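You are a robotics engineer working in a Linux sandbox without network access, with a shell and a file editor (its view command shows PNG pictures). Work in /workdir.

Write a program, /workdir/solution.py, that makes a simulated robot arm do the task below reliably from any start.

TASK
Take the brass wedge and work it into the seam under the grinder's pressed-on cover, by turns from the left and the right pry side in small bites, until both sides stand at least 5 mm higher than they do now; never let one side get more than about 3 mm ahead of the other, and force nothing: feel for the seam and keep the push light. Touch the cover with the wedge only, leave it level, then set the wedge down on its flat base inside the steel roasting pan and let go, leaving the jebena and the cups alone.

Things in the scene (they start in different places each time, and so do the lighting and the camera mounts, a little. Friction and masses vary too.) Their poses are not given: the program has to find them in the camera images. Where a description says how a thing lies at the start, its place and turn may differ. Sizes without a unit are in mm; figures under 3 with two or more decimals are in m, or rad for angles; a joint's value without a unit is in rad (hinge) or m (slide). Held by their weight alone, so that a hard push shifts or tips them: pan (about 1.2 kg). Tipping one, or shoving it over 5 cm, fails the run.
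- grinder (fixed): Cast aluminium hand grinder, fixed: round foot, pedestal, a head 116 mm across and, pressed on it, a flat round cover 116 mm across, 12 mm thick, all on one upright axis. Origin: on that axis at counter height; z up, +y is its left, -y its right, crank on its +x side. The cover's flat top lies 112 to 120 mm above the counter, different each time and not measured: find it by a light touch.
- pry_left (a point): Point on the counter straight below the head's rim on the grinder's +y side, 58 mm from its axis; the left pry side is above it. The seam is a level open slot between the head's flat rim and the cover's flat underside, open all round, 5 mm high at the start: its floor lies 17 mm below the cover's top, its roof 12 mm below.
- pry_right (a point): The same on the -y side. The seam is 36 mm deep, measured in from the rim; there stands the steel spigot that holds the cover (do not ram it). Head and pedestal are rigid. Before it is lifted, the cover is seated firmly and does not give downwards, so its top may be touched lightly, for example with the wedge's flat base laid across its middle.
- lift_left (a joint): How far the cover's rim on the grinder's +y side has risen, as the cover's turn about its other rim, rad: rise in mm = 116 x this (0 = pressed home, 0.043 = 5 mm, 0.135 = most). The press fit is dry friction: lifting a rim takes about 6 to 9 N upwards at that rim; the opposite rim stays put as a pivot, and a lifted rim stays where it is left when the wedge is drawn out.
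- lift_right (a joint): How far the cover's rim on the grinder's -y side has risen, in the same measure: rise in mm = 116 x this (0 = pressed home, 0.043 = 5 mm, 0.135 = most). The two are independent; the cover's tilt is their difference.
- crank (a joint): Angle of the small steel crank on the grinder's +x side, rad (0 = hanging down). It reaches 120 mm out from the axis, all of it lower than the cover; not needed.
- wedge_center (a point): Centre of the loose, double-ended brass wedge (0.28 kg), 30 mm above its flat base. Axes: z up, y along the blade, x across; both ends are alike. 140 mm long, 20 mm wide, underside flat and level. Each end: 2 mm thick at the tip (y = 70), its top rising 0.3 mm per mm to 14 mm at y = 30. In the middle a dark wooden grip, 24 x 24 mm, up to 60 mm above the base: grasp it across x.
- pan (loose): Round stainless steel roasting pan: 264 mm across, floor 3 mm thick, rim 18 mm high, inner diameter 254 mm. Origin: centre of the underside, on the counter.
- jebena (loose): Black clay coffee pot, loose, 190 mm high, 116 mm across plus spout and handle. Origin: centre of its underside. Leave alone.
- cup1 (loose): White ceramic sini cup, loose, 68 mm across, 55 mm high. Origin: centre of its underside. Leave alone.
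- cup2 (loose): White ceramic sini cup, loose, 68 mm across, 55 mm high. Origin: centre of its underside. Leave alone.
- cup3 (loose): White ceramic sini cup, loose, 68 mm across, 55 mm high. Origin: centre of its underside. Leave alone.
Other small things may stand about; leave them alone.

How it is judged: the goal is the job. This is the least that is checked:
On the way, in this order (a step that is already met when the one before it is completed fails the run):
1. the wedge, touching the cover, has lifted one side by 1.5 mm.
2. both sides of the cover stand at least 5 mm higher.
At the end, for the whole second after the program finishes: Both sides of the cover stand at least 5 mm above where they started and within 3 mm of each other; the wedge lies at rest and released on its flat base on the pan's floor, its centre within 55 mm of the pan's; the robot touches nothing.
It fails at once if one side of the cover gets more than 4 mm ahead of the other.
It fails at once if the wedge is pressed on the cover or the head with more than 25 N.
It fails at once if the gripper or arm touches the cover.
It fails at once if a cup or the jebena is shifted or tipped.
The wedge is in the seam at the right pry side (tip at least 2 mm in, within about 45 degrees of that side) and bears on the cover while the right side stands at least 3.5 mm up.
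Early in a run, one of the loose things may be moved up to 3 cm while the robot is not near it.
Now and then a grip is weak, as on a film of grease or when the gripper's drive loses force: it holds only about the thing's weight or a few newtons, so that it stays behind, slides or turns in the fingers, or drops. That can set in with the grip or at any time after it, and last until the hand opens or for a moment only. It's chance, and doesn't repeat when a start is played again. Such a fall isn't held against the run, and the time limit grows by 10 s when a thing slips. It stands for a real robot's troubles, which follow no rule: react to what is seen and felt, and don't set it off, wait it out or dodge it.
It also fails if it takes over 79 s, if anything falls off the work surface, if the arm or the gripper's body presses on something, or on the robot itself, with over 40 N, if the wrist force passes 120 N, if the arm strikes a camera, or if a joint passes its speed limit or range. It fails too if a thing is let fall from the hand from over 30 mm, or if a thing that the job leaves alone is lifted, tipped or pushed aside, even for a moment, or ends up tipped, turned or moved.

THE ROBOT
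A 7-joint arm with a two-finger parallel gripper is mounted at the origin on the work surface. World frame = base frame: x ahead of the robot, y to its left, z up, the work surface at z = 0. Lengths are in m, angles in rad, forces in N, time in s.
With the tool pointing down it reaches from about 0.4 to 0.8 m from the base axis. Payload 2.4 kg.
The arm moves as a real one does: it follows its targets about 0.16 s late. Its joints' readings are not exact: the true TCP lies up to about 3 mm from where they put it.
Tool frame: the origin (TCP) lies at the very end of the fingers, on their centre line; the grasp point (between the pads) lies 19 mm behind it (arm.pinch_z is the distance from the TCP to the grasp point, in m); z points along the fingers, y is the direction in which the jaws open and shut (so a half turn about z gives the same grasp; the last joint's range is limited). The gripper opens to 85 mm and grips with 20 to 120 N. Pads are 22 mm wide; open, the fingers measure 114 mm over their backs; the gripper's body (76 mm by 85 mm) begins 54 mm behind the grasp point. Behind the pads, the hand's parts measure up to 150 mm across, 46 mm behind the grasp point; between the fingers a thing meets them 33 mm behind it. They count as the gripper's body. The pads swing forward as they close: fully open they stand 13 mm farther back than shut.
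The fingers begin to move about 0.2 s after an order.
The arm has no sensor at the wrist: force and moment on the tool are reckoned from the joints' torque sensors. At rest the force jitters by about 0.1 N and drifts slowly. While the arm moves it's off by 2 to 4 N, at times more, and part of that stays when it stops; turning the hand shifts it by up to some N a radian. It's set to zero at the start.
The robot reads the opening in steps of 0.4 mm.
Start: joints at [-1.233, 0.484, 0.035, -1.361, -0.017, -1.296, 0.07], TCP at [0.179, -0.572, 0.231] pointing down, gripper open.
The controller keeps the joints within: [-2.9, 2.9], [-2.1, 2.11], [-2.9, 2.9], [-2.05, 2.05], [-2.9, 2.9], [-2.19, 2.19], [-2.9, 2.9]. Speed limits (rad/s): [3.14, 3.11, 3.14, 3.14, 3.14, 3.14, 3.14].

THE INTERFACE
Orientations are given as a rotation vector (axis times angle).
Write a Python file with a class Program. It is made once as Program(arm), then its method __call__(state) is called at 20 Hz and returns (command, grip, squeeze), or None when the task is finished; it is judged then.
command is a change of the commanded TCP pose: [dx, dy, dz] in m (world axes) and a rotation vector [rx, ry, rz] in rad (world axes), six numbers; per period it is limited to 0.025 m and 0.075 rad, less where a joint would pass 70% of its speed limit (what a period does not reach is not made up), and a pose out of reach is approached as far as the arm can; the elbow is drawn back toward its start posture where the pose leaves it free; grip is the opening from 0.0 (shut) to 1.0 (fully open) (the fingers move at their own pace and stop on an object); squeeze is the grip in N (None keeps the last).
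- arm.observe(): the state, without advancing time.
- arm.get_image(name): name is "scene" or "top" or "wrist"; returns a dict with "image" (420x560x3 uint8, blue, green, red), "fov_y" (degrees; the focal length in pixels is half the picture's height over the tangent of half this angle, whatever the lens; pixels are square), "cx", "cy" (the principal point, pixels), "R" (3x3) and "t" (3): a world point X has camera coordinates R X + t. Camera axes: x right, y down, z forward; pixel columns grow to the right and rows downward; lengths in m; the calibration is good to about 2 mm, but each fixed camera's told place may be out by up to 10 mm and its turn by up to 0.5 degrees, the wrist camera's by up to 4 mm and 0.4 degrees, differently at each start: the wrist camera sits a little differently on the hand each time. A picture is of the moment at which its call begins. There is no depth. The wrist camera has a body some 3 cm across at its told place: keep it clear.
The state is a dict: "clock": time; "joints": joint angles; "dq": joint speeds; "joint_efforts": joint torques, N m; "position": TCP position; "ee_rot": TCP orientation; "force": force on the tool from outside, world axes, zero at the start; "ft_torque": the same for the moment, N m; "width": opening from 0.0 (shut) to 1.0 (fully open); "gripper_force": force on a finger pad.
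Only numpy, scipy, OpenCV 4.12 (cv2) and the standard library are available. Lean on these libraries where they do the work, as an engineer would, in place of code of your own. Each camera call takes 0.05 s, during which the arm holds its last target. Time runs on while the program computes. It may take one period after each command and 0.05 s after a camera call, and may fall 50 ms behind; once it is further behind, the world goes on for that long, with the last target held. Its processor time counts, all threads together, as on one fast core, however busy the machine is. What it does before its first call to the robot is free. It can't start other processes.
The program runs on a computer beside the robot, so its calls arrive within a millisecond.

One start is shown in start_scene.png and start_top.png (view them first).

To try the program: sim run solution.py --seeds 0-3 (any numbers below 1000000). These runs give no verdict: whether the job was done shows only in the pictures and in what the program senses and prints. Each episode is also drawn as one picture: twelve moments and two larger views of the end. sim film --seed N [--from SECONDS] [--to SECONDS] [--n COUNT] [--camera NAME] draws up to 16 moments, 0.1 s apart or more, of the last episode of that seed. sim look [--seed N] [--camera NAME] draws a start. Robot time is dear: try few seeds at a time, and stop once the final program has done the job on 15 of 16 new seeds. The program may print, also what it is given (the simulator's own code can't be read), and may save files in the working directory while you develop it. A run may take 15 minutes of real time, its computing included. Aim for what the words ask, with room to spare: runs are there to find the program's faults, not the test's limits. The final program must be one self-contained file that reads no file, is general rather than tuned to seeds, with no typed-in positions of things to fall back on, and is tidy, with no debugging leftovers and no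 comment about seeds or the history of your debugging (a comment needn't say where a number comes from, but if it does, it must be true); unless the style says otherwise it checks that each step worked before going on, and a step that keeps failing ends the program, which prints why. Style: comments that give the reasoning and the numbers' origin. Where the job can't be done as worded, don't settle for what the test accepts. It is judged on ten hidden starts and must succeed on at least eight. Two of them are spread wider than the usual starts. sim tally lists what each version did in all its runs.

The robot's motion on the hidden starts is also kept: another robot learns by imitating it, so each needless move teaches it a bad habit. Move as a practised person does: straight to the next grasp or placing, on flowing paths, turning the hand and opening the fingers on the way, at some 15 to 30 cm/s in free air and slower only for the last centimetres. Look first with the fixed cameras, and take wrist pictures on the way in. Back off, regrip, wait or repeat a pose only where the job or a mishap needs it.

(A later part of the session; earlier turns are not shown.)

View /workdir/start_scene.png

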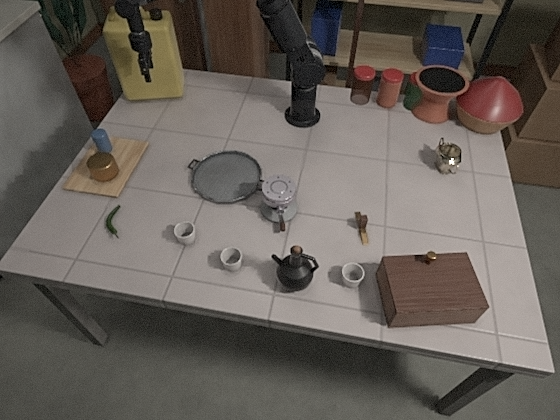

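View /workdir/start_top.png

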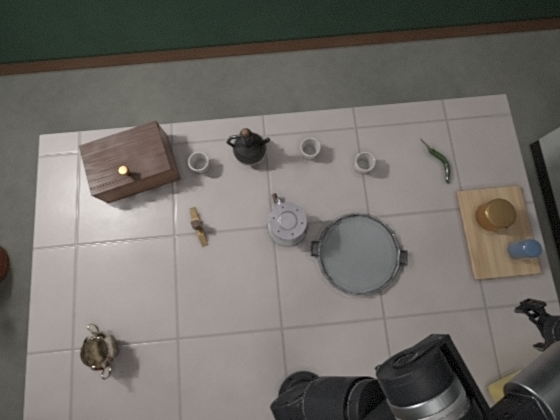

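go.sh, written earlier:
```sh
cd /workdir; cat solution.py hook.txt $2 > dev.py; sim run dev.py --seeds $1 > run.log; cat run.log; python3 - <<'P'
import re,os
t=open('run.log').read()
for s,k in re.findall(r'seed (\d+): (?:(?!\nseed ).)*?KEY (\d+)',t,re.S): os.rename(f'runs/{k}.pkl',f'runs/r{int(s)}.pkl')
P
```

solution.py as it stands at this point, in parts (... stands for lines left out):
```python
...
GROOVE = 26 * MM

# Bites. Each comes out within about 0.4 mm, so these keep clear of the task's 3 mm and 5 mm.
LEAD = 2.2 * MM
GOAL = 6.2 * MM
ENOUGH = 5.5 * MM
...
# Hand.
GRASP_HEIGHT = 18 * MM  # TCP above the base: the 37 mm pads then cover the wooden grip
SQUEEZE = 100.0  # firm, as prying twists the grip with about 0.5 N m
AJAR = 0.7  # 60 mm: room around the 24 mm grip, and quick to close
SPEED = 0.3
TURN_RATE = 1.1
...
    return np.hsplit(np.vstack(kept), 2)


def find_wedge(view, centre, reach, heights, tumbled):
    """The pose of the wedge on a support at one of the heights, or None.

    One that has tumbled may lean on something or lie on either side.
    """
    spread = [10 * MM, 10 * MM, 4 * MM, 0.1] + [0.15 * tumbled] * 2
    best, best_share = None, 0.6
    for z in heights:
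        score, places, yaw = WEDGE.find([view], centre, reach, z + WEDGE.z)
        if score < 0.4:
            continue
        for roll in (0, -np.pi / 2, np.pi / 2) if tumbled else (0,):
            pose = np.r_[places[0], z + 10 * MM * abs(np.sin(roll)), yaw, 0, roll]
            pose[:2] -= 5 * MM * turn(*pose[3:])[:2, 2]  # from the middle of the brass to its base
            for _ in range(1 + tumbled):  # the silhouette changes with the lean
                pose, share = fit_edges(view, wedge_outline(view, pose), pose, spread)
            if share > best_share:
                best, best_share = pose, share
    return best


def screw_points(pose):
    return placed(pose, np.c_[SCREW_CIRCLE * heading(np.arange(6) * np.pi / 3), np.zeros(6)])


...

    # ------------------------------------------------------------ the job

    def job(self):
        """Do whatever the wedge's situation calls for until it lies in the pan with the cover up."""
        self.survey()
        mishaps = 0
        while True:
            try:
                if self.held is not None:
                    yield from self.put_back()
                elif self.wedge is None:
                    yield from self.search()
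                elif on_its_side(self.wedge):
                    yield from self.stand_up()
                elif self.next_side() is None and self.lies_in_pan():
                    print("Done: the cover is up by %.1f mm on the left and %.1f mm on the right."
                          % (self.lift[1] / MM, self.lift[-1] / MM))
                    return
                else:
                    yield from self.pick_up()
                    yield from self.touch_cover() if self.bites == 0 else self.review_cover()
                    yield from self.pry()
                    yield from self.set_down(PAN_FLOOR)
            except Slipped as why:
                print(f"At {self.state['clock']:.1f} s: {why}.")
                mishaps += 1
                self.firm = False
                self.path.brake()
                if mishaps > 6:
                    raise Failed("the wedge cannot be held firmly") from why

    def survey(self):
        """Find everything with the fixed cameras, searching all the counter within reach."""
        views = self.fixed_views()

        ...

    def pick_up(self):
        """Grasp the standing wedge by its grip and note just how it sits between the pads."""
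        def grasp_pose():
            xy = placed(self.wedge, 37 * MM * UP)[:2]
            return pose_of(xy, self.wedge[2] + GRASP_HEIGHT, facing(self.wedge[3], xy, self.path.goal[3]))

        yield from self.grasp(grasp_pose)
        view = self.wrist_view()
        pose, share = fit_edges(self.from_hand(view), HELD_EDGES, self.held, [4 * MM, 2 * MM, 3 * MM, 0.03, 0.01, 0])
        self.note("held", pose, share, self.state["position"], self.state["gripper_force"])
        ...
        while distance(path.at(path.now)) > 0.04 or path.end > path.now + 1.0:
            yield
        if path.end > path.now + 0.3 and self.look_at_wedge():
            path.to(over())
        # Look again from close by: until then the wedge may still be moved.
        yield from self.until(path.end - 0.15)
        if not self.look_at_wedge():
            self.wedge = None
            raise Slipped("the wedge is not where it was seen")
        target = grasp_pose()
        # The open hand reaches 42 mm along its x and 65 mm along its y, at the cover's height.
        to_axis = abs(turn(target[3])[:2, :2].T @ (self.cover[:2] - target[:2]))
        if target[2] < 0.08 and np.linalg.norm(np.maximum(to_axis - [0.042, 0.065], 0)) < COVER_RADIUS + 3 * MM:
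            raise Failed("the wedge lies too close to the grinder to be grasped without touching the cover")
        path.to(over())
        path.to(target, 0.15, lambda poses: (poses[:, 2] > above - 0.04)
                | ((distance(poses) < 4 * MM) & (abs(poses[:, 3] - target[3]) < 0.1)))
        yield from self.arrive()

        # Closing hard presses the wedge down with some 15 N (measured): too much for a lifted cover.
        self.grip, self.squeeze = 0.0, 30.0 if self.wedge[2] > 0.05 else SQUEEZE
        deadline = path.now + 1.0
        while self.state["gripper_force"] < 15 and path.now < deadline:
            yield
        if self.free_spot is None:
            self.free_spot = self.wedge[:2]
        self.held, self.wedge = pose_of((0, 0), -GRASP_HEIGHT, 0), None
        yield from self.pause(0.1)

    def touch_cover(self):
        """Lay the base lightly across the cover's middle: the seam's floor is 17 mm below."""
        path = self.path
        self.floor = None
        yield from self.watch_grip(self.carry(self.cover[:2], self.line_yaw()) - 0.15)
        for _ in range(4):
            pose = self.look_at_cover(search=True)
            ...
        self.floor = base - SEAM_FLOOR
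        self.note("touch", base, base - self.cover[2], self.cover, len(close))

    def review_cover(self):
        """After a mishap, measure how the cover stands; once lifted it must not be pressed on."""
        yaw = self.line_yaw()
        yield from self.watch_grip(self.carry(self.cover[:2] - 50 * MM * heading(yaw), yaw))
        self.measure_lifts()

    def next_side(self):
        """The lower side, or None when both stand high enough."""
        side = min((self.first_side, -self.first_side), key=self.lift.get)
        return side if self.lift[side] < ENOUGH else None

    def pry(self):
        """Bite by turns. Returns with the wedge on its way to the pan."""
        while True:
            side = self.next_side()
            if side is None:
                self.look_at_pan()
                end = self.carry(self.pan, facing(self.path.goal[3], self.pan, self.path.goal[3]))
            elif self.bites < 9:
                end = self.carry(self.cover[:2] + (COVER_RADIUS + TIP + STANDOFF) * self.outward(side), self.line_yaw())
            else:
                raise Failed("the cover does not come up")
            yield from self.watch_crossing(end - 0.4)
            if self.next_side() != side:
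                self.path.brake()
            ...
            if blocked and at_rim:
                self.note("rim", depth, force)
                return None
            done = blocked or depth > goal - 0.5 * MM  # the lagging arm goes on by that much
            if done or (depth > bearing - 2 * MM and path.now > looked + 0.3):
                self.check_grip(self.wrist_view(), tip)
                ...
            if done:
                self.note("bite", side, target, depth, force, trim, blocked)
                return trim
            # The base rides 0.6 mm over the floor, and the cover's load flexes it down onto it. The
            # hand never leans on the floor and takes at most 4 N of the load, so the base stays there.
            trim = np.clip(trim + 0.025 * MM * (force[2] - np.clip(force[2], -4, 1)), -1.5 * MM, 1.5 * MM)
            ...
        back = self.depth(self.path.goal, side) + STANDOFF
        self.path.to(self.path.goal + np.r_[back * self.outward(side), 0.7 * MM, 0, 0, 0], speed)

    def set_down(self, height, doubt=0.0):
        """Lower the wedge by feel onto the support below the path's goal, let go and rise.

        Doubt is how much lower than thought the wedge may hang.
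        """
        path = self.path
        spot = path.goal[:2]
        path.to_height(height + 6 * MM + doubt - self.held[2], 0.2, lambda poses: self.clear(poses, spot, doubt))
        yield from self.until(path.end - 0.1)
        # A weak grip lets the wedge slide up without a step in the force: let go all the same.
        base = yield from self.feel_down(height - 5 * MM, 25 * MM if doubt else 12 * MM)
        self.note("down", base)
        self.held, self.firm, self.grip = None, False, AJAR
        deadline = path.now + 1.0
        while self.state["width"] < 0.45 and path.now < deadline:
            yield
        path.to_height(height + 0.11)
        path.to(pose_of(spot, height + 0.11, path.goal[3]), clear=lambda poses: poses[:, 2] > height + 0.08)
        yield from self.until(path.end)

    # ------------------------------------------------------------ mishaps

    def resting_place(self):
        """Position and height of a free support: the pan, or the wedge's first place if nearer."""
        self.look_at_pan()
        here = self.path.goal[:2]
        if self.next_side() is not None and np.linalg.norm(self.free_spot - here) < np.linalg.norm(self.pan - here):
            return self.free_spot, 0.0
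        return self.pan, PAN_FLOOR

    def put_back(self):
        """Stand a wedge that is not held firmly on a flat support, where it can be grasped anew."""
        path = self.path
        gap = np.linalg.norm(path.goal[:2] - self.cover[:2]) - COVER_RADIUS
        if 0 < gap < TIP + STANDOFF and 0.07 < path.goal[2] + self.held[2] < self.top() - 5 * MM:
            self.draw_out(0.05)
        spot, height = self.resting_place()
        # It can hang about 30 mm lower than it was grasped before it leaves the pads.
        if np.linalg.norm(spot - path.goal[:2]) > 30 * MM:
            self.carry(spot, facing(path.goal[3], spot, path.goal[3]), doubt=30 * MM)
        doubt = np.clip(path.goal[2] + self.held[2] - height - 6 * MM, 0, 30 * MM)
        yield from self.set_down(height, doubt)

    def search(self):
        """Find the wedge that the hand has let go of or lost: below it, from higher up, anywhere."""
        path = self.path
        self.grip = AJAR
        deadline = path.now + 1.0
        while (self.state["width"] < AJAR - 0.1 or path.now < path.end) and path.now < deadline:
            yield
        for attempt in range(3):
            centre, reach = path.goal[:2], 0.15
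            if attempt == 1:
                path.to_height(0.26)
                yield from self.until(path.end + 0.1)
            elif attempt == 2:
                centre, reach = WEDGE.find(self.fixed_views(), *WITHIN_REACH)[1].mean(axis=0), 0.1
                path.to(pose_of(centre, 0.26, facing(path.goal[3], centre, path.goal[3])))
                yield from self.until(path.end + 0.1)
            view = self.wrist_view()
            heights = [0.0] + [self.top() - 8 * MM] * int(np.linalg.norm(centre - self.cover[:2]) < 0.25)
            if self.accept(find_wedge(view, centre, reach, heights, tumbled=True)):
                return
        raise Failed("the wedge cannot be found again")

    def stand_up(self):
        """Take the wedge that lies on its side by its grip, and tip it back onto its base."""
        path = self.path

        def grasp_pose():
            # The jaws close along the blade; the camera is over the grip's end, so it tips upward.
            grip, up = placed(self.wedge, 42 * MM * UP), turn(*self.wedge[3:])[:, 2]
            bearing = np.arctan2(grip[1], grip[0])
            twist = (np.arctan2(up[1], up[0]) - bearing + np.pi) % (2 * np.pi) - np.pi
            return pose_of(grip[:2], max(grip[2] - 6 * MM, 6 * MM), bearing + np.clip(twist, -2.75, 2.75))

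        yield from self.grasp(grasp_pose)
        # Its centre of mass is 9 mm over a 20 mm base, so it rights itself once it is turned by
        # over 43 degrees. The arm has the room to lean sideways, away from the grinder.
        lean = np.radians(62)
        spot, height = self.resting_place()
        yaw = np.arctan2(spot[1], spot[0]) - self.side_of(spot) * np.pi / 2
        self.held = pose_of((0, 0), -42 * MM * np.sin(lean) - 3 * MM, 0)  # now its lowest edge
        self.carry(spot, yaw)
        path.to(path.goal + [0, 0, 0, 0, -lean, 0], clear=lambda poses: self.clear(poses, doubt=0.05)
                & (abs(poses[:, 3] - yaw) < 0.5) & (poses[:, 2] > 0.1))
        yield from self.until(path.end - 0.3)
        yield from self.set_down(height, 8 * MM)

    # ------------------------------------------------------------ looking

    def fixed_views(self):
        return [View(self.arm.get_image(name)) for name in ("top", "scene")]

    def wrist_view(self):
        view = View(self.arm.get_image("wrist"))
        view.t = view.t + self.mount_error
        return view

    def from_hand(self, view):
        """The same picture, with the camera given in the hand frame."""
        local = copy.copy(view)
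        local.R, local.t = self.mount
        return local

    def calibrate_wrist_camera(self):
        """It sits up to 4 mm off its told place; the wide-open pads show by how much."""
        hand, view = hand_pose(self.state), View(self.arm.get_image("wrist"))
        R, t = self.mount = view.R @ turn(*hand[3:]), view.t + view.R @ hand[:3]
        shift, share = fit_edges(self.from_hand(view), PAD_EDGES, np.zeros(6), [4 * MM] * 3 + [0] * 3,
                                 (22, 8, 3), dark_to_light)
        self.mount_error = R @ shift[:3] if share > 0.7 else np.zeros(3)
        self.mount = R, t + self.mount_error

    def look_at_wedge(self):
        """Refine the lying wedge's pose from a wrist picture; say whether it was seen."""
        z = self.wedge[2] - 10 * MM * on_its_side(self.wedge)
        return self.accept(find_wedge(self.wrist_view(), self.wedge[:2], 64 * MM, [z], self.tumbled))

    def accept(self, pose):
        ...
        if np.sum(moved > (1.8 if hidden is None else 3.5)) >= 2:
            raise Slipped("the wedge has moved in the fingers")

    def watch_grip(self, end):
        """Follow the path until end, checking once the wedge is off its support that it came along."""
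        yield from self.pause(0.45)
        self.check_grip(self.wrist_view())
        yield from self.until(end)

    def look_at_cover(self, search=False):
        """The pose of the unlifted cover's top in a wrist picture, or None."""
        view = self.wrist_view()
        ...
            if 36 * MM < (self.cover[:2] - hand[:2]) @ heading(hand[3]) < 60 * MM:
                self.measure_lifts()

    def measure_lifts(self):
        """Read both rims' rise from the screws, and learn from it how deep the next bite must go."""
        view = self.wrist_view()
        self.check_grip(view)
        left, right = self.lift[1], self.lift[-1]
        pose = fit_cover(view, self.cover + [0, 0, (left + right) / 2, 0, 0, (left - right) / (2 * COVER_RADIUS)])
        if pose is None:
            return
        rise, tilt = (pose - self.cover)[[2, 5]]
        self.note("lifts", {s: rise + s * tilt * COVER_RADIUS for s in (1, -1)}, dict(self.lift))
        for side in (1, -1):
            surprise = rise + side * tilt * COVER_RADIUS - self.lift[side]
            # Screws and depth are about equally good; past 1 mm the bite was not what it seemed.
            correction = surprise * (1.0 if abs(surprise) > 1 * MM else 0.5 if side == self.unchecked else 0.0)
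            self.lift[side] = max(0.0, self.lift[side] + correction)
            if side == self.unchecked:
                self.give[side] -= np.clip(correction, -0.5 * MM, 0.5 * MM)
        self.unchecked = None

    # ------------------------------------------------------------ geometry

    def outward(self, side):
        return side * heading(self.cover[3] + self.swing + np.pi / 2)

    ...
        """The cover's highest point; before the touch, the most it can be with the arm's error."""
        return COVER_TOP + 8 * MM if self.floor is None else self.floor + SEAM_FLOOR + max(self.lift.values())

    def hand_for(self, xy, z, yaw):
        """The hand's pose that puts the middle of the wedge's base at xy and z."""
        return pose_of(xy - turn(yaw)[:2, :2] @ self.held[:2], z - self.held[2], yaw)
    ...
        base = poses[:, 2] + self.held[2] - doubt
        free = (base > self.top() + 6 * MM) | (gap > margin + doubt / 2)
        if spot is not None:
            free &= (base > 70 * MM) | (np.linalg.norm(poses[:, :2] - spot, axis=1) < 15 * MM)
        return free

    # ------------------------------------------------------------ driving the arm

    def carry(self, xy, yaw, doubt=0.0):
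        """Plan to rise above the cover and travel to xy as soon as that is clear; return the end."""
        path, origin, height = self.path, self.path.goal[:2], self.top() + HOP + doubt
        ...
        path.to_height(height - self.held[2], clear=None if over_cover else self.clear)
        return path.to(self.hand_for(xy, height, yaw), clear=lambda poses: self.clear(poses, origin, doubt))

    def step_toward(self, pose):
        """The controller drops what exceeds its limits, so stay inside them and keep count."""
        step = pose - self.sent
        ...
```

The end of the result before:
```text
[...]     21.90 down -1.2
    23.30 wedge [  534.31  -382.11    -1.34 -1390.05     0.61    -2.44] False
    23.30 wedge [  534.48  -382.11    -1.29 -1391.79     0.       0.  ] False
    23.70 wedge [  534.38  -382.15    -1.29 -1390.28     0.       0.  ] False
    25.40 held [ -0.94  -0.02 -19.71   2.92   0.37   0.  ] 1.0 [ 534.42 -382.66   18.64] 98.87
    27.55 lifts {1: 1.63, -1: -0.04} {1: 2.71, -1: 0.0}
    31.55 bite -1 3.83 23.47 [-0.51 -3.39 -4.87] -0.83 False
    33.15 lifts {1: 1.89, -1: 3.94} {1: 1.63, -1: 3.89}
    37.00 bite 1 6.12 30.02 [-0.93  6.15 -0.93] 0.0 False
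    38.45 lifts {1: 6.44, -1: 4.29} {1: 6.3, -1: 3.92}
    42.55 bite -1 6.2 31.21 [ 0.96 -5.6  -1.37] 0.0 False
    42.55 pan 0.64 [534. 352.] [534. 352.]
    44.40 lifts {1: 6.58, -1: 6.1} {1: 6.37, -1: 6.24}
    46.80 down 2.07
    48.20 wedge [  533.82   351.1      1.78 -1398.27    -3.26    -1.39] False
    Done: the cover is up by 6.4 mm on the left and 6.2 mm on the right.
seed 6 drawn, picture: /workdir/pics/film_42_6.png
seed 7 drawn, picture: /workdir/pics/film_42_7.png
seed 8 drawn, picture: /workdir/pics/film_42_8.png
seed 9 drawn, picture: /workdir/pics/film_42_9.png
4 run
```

```bash
cd /workdir; sim film --seed 6 --from 5.8 --to 8.5 --n 12 --camera wrist; sim film --seed 8 --from 22.5 --to 29.2 --n 16 --camera wrist; sim film --seed 7 --from 14 --to 21.2 --n 12
```

```text
picture: /workdir/pics/part_0_6.png
picture: /workdir/pics/part_1_8.png
picture: /workdir/pics/part_2_7.png
```

View /workdir/pics/part_0_6.png

View /workdir/pics/part_1_8.png

View /workdir/pics/part_2_7.png

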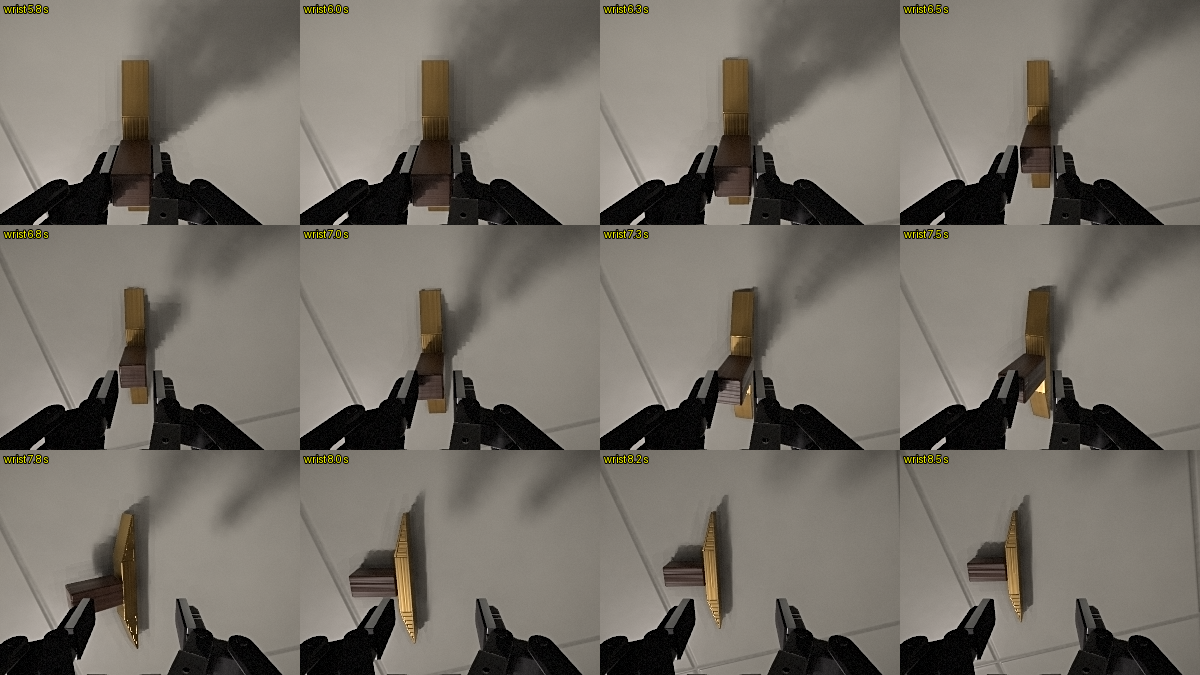

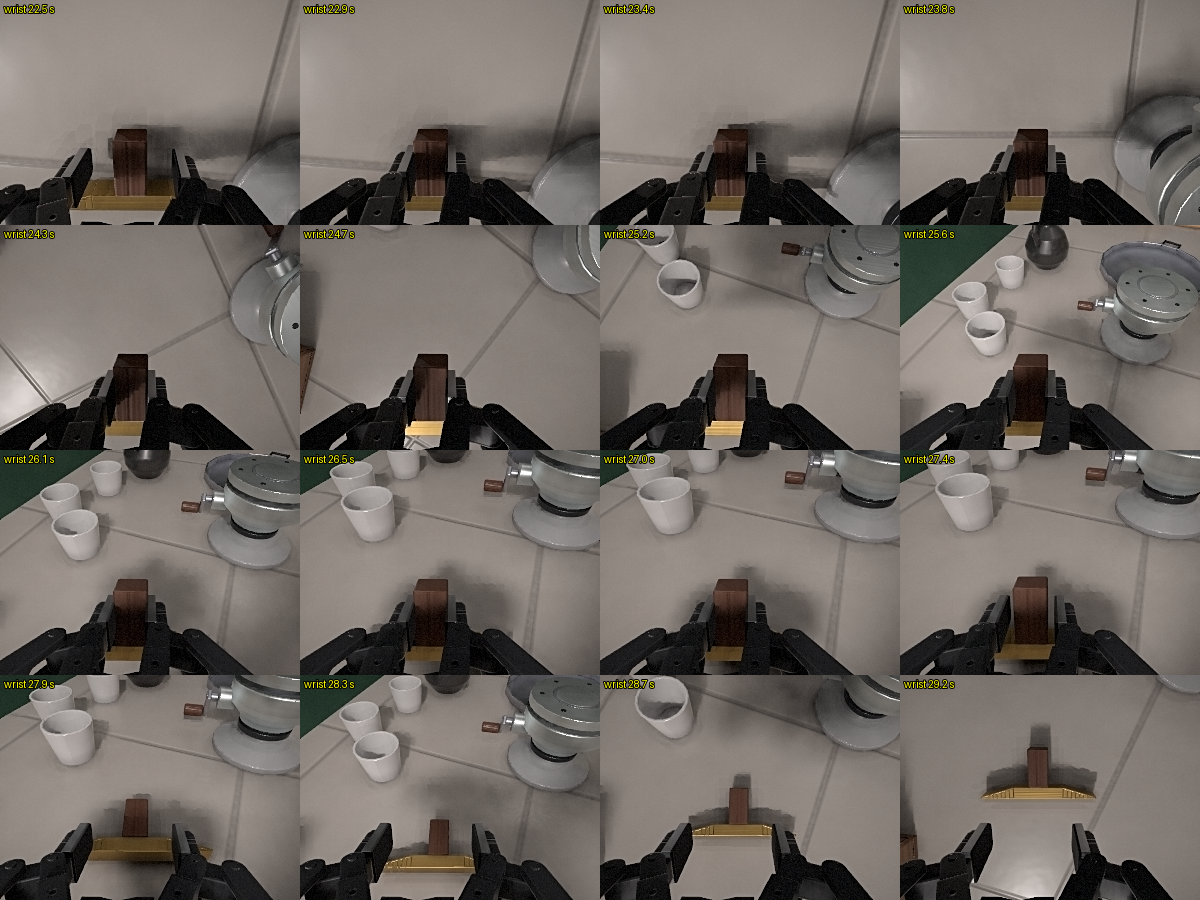

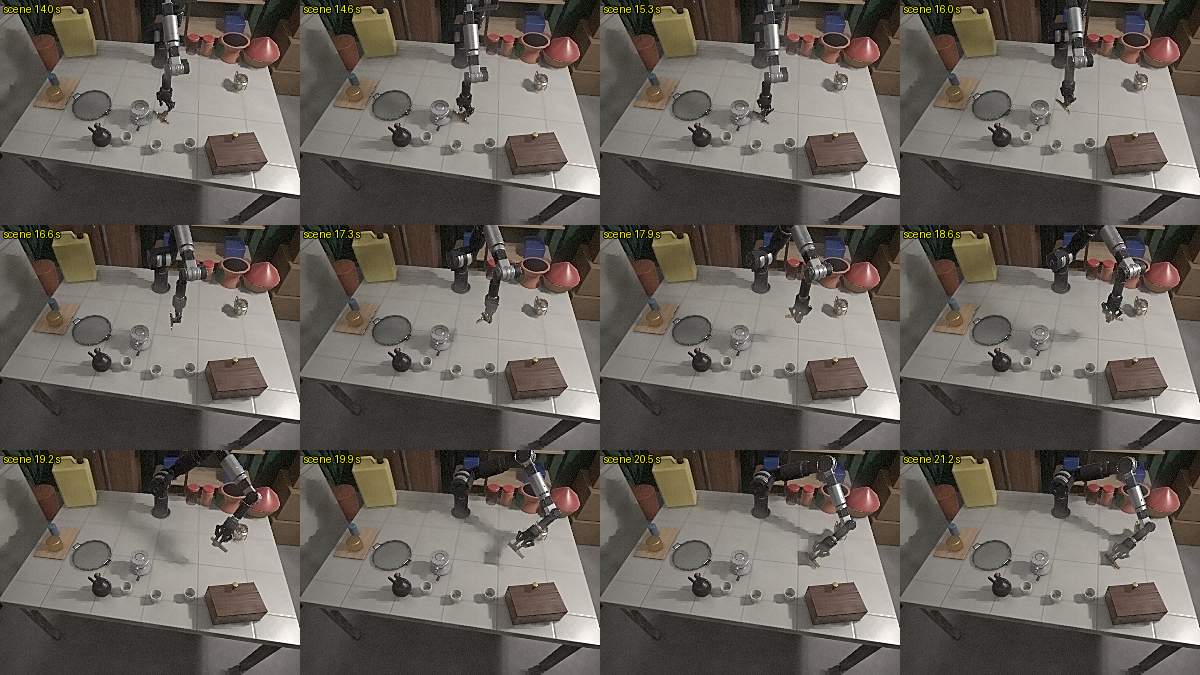

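```bash
cd /workdir; python3 - <<'E'
s=open('solution.py').read()
def rep(a,b,n=1):
    global s
    assert s.count(a)>=1,a
    s=s.replace(a,b)
def between(a,b,new):
    global s
    i=s.index(a);j=s.index(b,i);s=s[:i]+new+s[j:]
rep("LEAD = 2.2 * MM","LEAD = 2.1 * MM")
between("def find_wedge","def screw_points",'''def find_wedge(view, centre, reach, heights, tumbled):
    """The pose of the wedge on a support at one of the heights, or None.

    One that has tumbled may lie on either side, or with one end up on something.
    """
    guesses = []
    for z in heights:
        score, places, yaw = WEDGE.find([view], centre, reach, z + WEDGE.z)
        for roll in (0, -np.pi / 2, np.pi / 2) if tumbled else (0,):
            pose = np.r_[places[0], z + 10 * MM * abs(np.sin(roll)), yaw, 0, roll]
            pose[:2] -= 5 * MM * turn(*pose[3:])[:2, 2]  # from the middle of the brass to its base
            guesses += [pose] * (score > 0.4)
    best, best_share = None, 0.6
    for pose in guesses:
        for _ in range(1 + tumbled):  # the silhouette changes as the pose is corrected
            pose, share = fit_edges(view, wedge_outline(view, pose), pose,
                                    [10 * MM, 10 * MM, 4 * MM, 0.1, 0.1 * tumbled, 0])
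        if share > best_share:
            best, best_share = pose, share
    return best


''')
between("    def job(self):","    def survey",'''    def job(self):
        """Do whatever the wedge's situation calls for until it lies in the pan with the cover up."""
        self.survey()
        tries = 0
        while True:
            try:
                if self.held is not None:
                    yield from self.put_back()
                elif self.wedge is None:
                    yield from self.search()
                elif self.next_side() is None and self.lies_in_pan():
                    print("Done: the cover is up by %.1f mm on the left and %.1f mm on the right."
                          % (self.lift[1] / MM, self.lift[-1] / MM))
                    return
                elif (tries := tries + 1) > 8:
                    raise Failed("the wedge cannot be taken and held firmly")
                elif not self.has_room(self.grip_pose()):
                    yield from self.drag_clear()
                elif on_its_side(self.wedge):
                    yield from self.stand_up()
                else:
                    yield from self.pick_up()
                    yield from self.touch_cover() if self.bites == 0 else self.review_cover()
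                    yield from self.pry()
                    yield from self.set_down(PAN_FLOOR)
            except Slipped as why:
                print(f"At {self.state['clock']:.1f} s: {why}.")
                self.firm = False
                self.path.brake()

''')
between('''        def grasp_pose():
            xy = placed(self.wedge, 37''',"        view = self.wrist_view()","        yield from self.grasp(self.grip_pose)\n")
between("        # The open hand reaches 42 mm","        path.to(over())\n        path.to(target",'''        if not self.has_room(target):
            raise Slipped("the hand has no room beside the grinder")
''')
rep("yield from self.watch_grip(self.carry(self.cover[:2], self.line_yaw()) - 0.15)","end = yield from self.lift_off(self.cover[:2])\n        yield from self.until(end - 0.15)")
between("    def review_cover","    def next_side",'''    def review_cover(self):
        """After a mishap, measure how the cover stands; once lifted it must not be pressed on."""
        end = yield from self.lift_off(self.cover[:2] - 50 * MM * heading(self.line_yaw()))
        yield from self.until(end)
        self.unchecked = None
        for _ in range(4):
            if self.measure_lifts():
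                return
            yield from self.pause(0.15)
        raise Failed("the wrist camera does not show the cover's screws")

''')
between("            done = blocked or","            # The base rides",'''            if blocked or depth > goal - 0.5 * MM:  # the lagging arm goes on by that much
                path.shift((depth - self.depth(path.goal, side)) * inward)
                self.lift[side] = max(self.lift[side], SLOPE * (depth + 0.5 * MM - FIRST_BEARING) - self.give[side])
                self.unchecked = side
                self.note("bite", side, target, depth, force, trim, blocked)
                return trim
            if depth > bearing - 2 * MM and path.now > looked + 0.25:
                self.check_grip(self.wrist_view(), tip)
                looked = path.now
''')
between("    def set_down","    # ------------------------------------------------------------ mishaps",'''    def set_down(self, height, doubt=0.0):
        """Lower the wedge, let go and rise to where the wrist camera sees all of it."""
        path = self.path
        yield from self.lower(height, doubt)
        path.to_height(height + 0.11)
        path.to(pose_of(path.goal[:2], height + 0.11, path.goal[3]), clear=lambda poses: poses[:, 2] > height + 0.08)
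        yield from self.until(path.end)

    def lower(self, height, doubt):
        """Let go once the support below carries the wedge, which may hang lower by doubt."""
        path, spot = self.path, self.path.goal[:2]
        path.to_height(height + 5 * MM + doubt - self.held[2], 0.2, lambda poses: self.clear(poses, spot, doubt))
        yield from self.until(path.end - 0.1)
        # A weak grip lets the wedge slide up without a step in the force: let go all the same.
        base = yield from self.feel_down(height - 5 * MM, 25 * MM if doubt > 10 * MM else 12 * MM)
        self.note("down", base)
        yield from self.let_go()

    def close(self, squeeze):
        self.grip, self.squeeze = 0.0, squeeze
        deadline = self.path.now + 1.0
        while self.state["gripper_force"] < 15 and self.path.now < deadline:
            yield

    def let_go(self):
        self.held, self.firm, self.grip = None, False, AJAR
        deadline = self.path.now + 1.0
        while self.state["width"] < 0.5 and self.path.now < deadline:
            yield

''')
between("        self.grip, self.squeeze = 0.0, 30.0","        if self.free_spot is None","        yield from self.close(30.0 if self.wedge[2] > 0.05 else SQUEEZE)\n")
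between("    def resting_place","    # ------------------------------------------------------------ looking",'''    def put_back(self):
        """Stand a wedge that is not held firmly on a flat support, where it can be grasped anew."""
        path = self.path
        doubt = 30 * MM  # it can slide about this far down before it leaves the pads
        here, base = path.goal[:2], path.goal[2] + self.held[2]
        gap = np.linalg.norm(here - self.cover[:2]) - COVER_RADIUS
        if 0 < gap < TIP + STANDOFF and 70 * MM < base < self.top() - 5 * MM:
            self.draw_out(0.05)
        else:
            yield from self.until(path.end + 0.2)  # if it has stayed behind, the fingers now shut
        # Two places are known to be free, one on each side: the pan, and where the wedge first lay.
        self.look_at_pan()
        if self.next_side() is None or np.linalg.norm(self.pan - here) < np.linalg.norm(self.free_spot - here):
            spot, height = self.pan, PAN_FLOOR
        else:
            spot, height = self.free_spot, 0.0
        if np.linalg.norm(spot - here) > 30 * MM:
            # Gently and no higher than need be, as the grip may hold little more than the weight.
            beside = gap > 50 * MM and self.side_of(spot) == self.side_of(here)
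            self.carry(spot, facing(path.goal[3], spot, path.goal[3]), max(base, 0.1) if beside else
                       self.top() + HOP + doubt, 0.15, 0.0 if beside else doubt)
        yield from self.set_down(height, np.clip(path.goal[2] + self.held[2] - height - 5 * MM, 0, doubt))

    def search(self):
        """Find the wedge that the hand has let go of or lost: below it, from higher up, anywhere."""
        path = self.path
        yield from self.let_go()
        yield from self.until(path.end)
        for attempt in range(3):
            centre, reach = path.goal[:2], 0.15
            if attempt == 1:
                path.to(pose_of(centre, 0.26, path.goal[3]))
                yield from self.until(path.end + 0.1)
            elif attempt == 2:
                centre, reach = WEDGE.find(self.fixed_views(), *WITHIN_REACH)[1].mean(axis=0), 0.1
                path.to(pose_of(centre, 0.26, facing(path.goal[3], centre, path.goal[3])))
                yield from self.until(path.end + 0.1)
            near_grinder = np.linalg.norm(centre - self.cover[:2]) < 0.25 and path.goal[2] > 0.11
            heights = [0.0, self.top() - 8 * MM] if near_grinder else [0.0]
            if self.accept(find_wedge(self.wrist_view(), centre, reach, heights, tumbled=True)):
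                return
        raise Failed("the wedge cannot be found again")

    def drag_clear(self):
        """Draw a wedge that lies close by the grinder away from it, by its outer end."""
        def end_pose():
            end = max(placed(self.wedge, np.array([[50, 0, 4], [-50, 0, 4]]) * MM),
                      key=lambda p: np.linalg.norm(p[:2] - self.cover[:2]))
            return pose_of(end[:2], max(end[2] - 10 * MM, 4 * MM), facing(self.wedge[3], end, self.path.goal[3]))

        if not self.has_room(end_pose()):
            raise Failed("the wedge lies where the hand cannot get at it without touching the cover")
        yield from self.grasp(end_pose)
        self.held = None  # the blade is thinner than the grip, whose width is watched
        away = self.path.goal[:2] - self.cover[:2]
        yield from self.until(self.path.to(self.path.goal + np.r_[50 * MM * away / np.linalg.norm(away), 3 * MM, 0, 0, 0], 0.1))
        yield from self.let_go()
        yield from self.until(self.path.to_height(0.16))

    def stand_up(self):
        """Turn the wedge that lies on its side back onto its base.

        The hand grasps it leaning one way and lets go leaning the other. The arm can only lean
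        that far across its own heading, so the wedge is first laid that way in the open.
        """
        path = self.path
        yield from self.grasp(self.grip_pose)
        # Leaning, the camera swings low 0.2 m toward the grinder; cups stand farther out than this.
        away = self.free_spot - self.cover[:2]
        spot = self.cover[:2] + away * max(1.0, 0.29 / np.linalg.norm(away))
        spot *= np.clip(np.linalg.norm(spot), 0.5, 0.58) / np.linalg.norm(spot)
        yaw = np.arctan2(spot[1], spot[0]) - self.side_of(spot) * np.pi / 2
        self.held = pose_of((0, 0), -6 * MM, 0)
        self.carry(spot, yaw, self.top() + HOP + 20 * MM, doubt=20 * MM)
        yield from self.lower(0.0, 8 * MM)

        path.to(np.r_[spot, 12 * MM, yaw, np.radians(-48), 0])  # the pads' corners 4 mm up
        yield from self.arrive()
        yield from self.close(SQUEEZE)
        self.held = pose_of((0, 0), -SIDE_GRASP, 0)
        yield from self.pause(0.1)
        raised = np.r_[spot, SIDE_GRASP + 12 * MM, yaw, np.radians(42), 0]
        path.to_height(raised[2])
        path.to(raised, clear=lambda poses: (poses[:, 2] > SIDE_GRASP) | (poses[:, 4] < np.radians(-45)))
        yield from self.until(path.end - 0.1)
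        yield from self.set_down(0.0, 5 * MM)

''')
rep("AJAR = 0.7 ","SIDE_GRASP = 38 * MM  # from the base, along the grip of a wedge that lies on its side\nAJAR = 0.7 ")
between("    def watch_grip","    def look_at_cover","")
rep('''    def touch_cover(self):''','''    def lift_off(self, xy):
        """Set out for xy above the cover and see that the wedge comes along; return the path's end."""
        start = self.state["position"][2]
        end = self.carry(xy, self.line_yaw(), self.top() + HOP)
        while self.state["position"][2] < start + 3 * MM and self.path.now < end:
            yield from self.tick()
        self.check_grip(self.wrist_view())
        return end

    def touch_cover(self):''')
rep('''                end = self.carry(self.pan, facing(self.path.goal[3], self.pan, self.path.goal[3]))
            elif self.bites < 9:
                end = self.carry(self.cover[:2] + (COVER_RADIUS + TIP + STANDOFF) * self.outward(side), self.line_yaw())
            else:
                raise Failed("the cover does not come up")
            yield from self.watch_crossing(end - 0.4)''','''                xy, yaw = self.pan, facing(self.path.goal[3], self.pan, self.path.goal[3])
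            elif self.bites < 9:
                xy, yaw = self.cover[:2] + (COVER_RADIUS + TIP + STANDOFF) * self.outward(side), self.line_yaw()
            else:
                raise Failed("the cover does not come up")
            yield from self.watch_crossing(self.carry(xy, yaw, self.top() + HOP) - 0.4)''')
between("    def carry(self","    def step_toward",'''    def carry(self, xy, yaw, height, speed=SPEED, doubt=0.0):
        """Plan to take the base to height and, as soon as that is clear, to xy; return the end."""
        path, origin = self.path, self.path.goal[:2]
        drawing_out = path.end > path.now + PERIOD and path.goal[2] + self.held[2] < self.top()
        path.to_height(height - self.held[2], speed, self.clear if drawing_out else None)
        return path.to(self.hand_for(xy, height, yaw), speed, lambda poses: self.clear(poses, origin, doubt))

''')
rep('''            free &= (base > 70 * MM) | (np.linalg.norm(poses[:, :2] - spot, axis=1) < 15 * MM)''','''            free &= (base > 65 * MM) | (np.linalg.norm(poses[:, :2] - spot, axis=1) < 8 * MM)''')
between("    def measure_lifts","    # ------------------------------------------------------------ geometry",'''    def measure_lifts(self):
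        """Read both rims' rise from the screws; say whether they were seen."""
        view = self.wrist_view()
        self.check_grip(view)
        left, right = self.lift[1], self.lift[-1]
        pose = fit_cover(view, self.cover + [0, 0, (left + right) / 2, 0, 0, (left - right) / (2 * COVER_RADIUS)])
        if pose is None:
            return False
        rise, tilt = (pose - self.cover)[[2, 5]]
        seen = {side: max(0.0, rise + side * tilt * COVER_RADIUS) for side in (1, -1)}
        self.note("lifts", seen, dict(self.lift))
        side, self.unchecked = self.unchecked, None
        if side is None:
            self.lift = seen
        else:
            # Screws and depth are about equally good; past 1 mm the bite was not what it seemed.
            surprise = seen[side] - self.lift[side]
            self.lift[side] += surprise if abs(surprise) > 1 * MM else surprise / 2
            self.give[side] -= np.clip(surprise, -1 * MM, 1 * MM) / 2
        return True

''')
rep('''    def hand_for(self''','''    def grip_pose(self):
        """The hand's pose for grasping the lying wedge's grip from above."""
        if not on_its_side(self.wedge):
            xy = placed(self.wedge, 37 * MM * UP)[:2]
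            return pose_of(xy, self.wedge[2] + GRASP_HEIGHT, facing(self.wedge[3], xy, self.path.goal[3]))
        # The jaws close along the blade, with the camera toward the base. Where the last joint
        # stops short of that, the pads square the wedge up.
        grip, down = placed(self.wedge, SIDE_GRASP * UP), -turn(*self.wedge[3:])[:, 2]
        bearing = np.arctan2(grip[1], grip[0])
        twist = (np.arctan2(down[1], down[0]) - bearing + np.pi) % (2 * np.pi) - np.pi
        return pose_of(grip[:2], max(grip[2] - 6 * MM, 6 * MM), bearing + np.clip(twist, -2.75, 2.75))

    def has_room(self, pose):
        """Whether the hand, 85 by 150 mm from above, can go down to pose without meeting the cover."""
        to_axis = abs(turn(pose[3])[:2, :2].T @ (self.cover[:2] - pose[:2]))
        return pose[2] > 0.08 or np.linalg.norm(np.maximum(to_axis - [0.043, 0.075], 0)) > COVER_RADIUS + 3 * MM

    def hand_for(self''')
open('solution.py','w').write(s)
h=open('hook.txt').read().replace("'watch_grip'","'close', 'let_go'").replace("'log', 'pics')","'log', 'pics', 'plan')").replace("        if r is None:\n","        if st['clock'] > 77: r = None\n        if r is None:\n");open('hook.txt','w').write(h)
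E
bash go.sh 6-8 f1.txt
```

```text
seed 6: ran (50.18 s, 0.23 s of it while the program computed)
  peaks (forces smoothed over 0.04 s; joint_speed as a share of its limit): {'wrist_N': 55.6, 'joint_speed': 0.23}
  printed:
    3.25 wedge [ 409.88  257.16   -1.44 -238.05    0.      0.  ] False
    4.10 wedge [ 394.1   247.14    1.02 -241.32    0.      0.  ] False
    5.85 held [ -0.68  -0.1  -18.27   3.85   2.6    0.  ] 1.0 [394.42 247.33  18.4 ] 98.21
    FAULT at 5.85 [0.39 0.25 0.02]
    At 6.2 s: the wedge has moved in the fingers.
    6.65 pan 0.59 [ 410. -342.] [ 412. -340.]
    7.35 down 35.06
    8.60 wedge [ 392.28  246.81   -0.98 -239.18    3.75    0.  ] False
    8.60 wedge [ 392.35  246.88   -0.89 -237.75    0.      0.  ] False
    9.00 wedge [ 393.57  246.41    1.37 -240.04    0.      0.  ] False
    10.70 held [ -0.64  -0.04 -18.2    5.18   1.94   0.  ] 1.0 [393.3  246.17  18.27] 97.53
    14.05 touch 117.29 -0.43 [ 506.4  -133.65  117.72  -69.82    1.63    0.12] 2
    At 15.4 s: the wedge has moved in the fingers.
    15.90 pan 0.37 [ 412. -340.] [ 412. -342.]
    19.00 down 2.75
    20.40 wedge [  412.52  -342.26     1.79 -1640.45     3.51     0.  ] False
    20.40 wedge [  412.54  -342.3      1.7  -1640.43     0.       0.  ] False
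    20.90 wedge [  412.49  -342.27     1.76 -1640.9      0.       0.  ] False
    22.60 held [  0.5   -0.21 -18.96   4.99   4.37   0.  ] 0.93 [ 412.89 -342.35   21.46] 98.87
    24.45 lifts {1: 0.06, -1: 0.0} {1: 0.0, -1: 0.0}
    28.00 bite -1 2.16 17.86 [-0.59 -3.9  -7.79] -0.81 False
    29.55 lifts {1: 0.07, -1: 1.77} {1: 0.06, -1: 2.21}
    32.85 bite 1 4.09 24.57 [-0.49  5.38 -5.49] -0.52 False
    34.15 lifts {1: 4.34, -1: 1.91} {1: 4.22, -1: 1.99}
    38.35 bite -1 6.2 32.37 [-0.24 -5.97 -3.83] -0.0 False
    40.10 lifts {1: 4.27, -1: 6.27} {1: 4.28, -1: 6.34}
    43.85 bite 1 6.2 31.25 [1.18 5.67 0.28] 0.0 False
    43.85 pan 0.59 [ 412. -342.] [ 410. -340.]
    45.30 lifts {1: 6.37, -1: 6.3} {1: 6.28, -1: 6.3}
    47.30 down 2.51
    48.70 wedge [  410.5   -340.01     1.8  -1639.1      3.41     0.  ] False
    Done: the cover is up by 6.3 mm on the left and 6.3 mm on the right.
    KEY 785076
seed 7: ran (43.27 s, 0.67 s of it while the program computed)
  peaks (forces smoothed over 0.04 s; joint_speed as a share of its limit): {'wrist_N': 15.69, 'joint_speed': 0.47}
  printed:
    3.70 wedge [ 480.    383.18   -2.39 -127.94    0.      0.  ] False
    4.55 wedge [ 480.96  382.73   -1.27 -127.67    0.      0.  ] False
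    6.25 held [  0.86   0.   -18.81   5.32   5.02   0.  ] 0.89 [481.12 382.85  18.43] 97.91
    At 6.4 s: the grip has gone slack.
    6.85 pan 0.65 [ 506. -410.] [ 526. -404.]
    8.35 down None
    9.80 wedge [ 480.9   382.33   -1.18 -123.46    5.79    0.  ] False
    9.80 wedge [ 480.97  382.28   -1.15 -124.42    0.      0.  ] False
    10.20 wedge [ 480.96  382.26   -0.99 -124.24    0.      0.  ] False
    11.90 held [  0.63  -0.05 -18.82   5.47   6.16   0.  ] 0.91 [481.08 382.14  18.42] 98.64
    FAULT at 13.3 [0.52 0.19 0.16]
    At 14.1 s: the wedge has left the fingers.
    15.74 wedge [548.99  78.29 -30.71 959.39 167.76   0.  ] True
    16.61 wedge [557.14  75.92  -2.63 889.74  -4.19   0.  ] False
    17.26 wedge [557.69  76.19  -1.64 887.08   0.     0.  ] False
    At 17.3 s: the hand has no room beside the grinder.
    17.51 wedge [557.56  76.17  -1.88 885.69   0.     0.  ] False
    17.86 wedge [557.94  76.1   -0.97 886.46   0.     0.  ] False
    At 19.7 s: the wedge has left the fingers.
    20.11 wedge [559.1   78.54   1.95 863.83 -40.72   0.  ] False
    21.71 wedge [557.98  75.87  -0.96 883.37   0.     0.  ] False
    At 23.5 s: the wedge has left the fingers.
    25.56 wedge [557.95  74.57  -2.47 871.91  10.8    0.  ] False
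    26.24 wedge [558.14  74.88  -1.61 872.72   0.     0.  ] False
    27.09 wedge [558.03  75.46  -1.42 871.49   0.     0.  ] False
    At 28.9 s: the wedge has left the fingers.
    30.94 wedge [557.99  74.33  -2.58 860.23  11.05   0.  ] False
    31.63 wedge [558.23  74.67  -1.46 862.27   0.     0.  ] False
    32.48 wedge [558.21  75.32  -1.35 865.53   0.     0.  ] False
    At 34.3 s: the wedge has left the fingers.
    36.33 wedge [558.32  74.27  -2.05 861.74   9.52   0.  ] False
    37.01 wedge [558.19  74.47  -2.26 859.72   0.     0.  ] False
    37.86 wedge [558.51  75.15  -1.12 858.66   0.     0.  ] False
    At 39.7 s: the wedge has left the fingers.
    41.71 wedge [558.44  74.04  -2.27 847.03  10.84   0.  ] False
    Stopped: the wedge cannot be taken and held firmly
    KEY 708730
seed 8: ran (43.35 s, 0.25 s of it while the program computed)
  peaks (forces smoothed over 0.04 s; joint_speed as a share of its limit): {'wrist_N': 15.34, 'joint_speed': 0.45}
  printed:
    3.30 wedge [595.55 231.74  -2.88 338.     0.     0.  ] False
    4.15 wedge [595.92 230.61  -0.79 342.92   0.     0.  ] False
    5.85 held [  0.19   0.25 -18.93  -4.72   4.82   0.  ] 0.98 [596.04 230.69  18.43] 97.83
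    9.15 touch 115.39 -0.57 [496.9   -6.01 115.96 173.5   -1.09  -1.96] 2
    12.90 bite -1 2.1 17.64 [ 0.96 -5.91 -4.22] -0.01 False
    14.15 lifts {1: 0.07, -1: 1.79} {1: 0.0, -1: 2.14}
    FAULT at 17.1 [0.48 0.1  0.12]
    At 17.5 s: the wedge has moved in the fingers.
    17.50 pan 0.69 [ 492. -258.] [ 494. -258.]
    At 17.7 s: the wedge has left the fingers.
    18.20 wedge [  476.42   131.1     -0.97 -1440.99    -8.6      0.  ] False
    18.20 wedge [  476.48   131.08    -0.35 -1442.74     0.       0.  ] False
    18.95 wedge [  476.49   131.12    -0.91 -1445.4      0.       0.  ] False
    20.65 held [ -0.24   0.21 -18.7   -1.52   0.84   0.  ] 0.95 [476.58 131.35  18.32] 98.01
    22.60 lifts {1: 3.23, -1: 1.91} {1: 0.0, -1: 1.97}
    26.65 bite -1 5.33 29.06 [ 1.77 -4.73 -4.85] -0.81 False
    28.05 lifts {1: 3.25, -1: 5.41} {1: 3.23, -1: 5.39}
    32.05 bite 1 6.2 31.44 [-0.3   4.77 -6.2 ] -1.05 False
    33.75 lifts {1: 6.05, -1: 5.34} {1: 6.28, -1: 5.4}
    37.60 bite -1 6.2 31.88 [ 0.75 -7.36 -1.11] 0.0 False
    37.60 pan 0.51 [ 494. -258.] [ 494. -260.]
    40.50 down 2.43
    41.90 wedge [  494.72  -260.17     2.21 -1396.82    -0.43     0.  ] False
    Done: the cover is up by 6.2 mm on the left and 6.2 mm on the right.
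    KEY 871251
seed 6 drawn, picture: /workdir/pics/film_45_6.png
seed 7 drawn, picture: /workdir/pics/film_45_7.png
seed 8 drawn, picture: /workdir/pics/film_45_8.png
3 run
```

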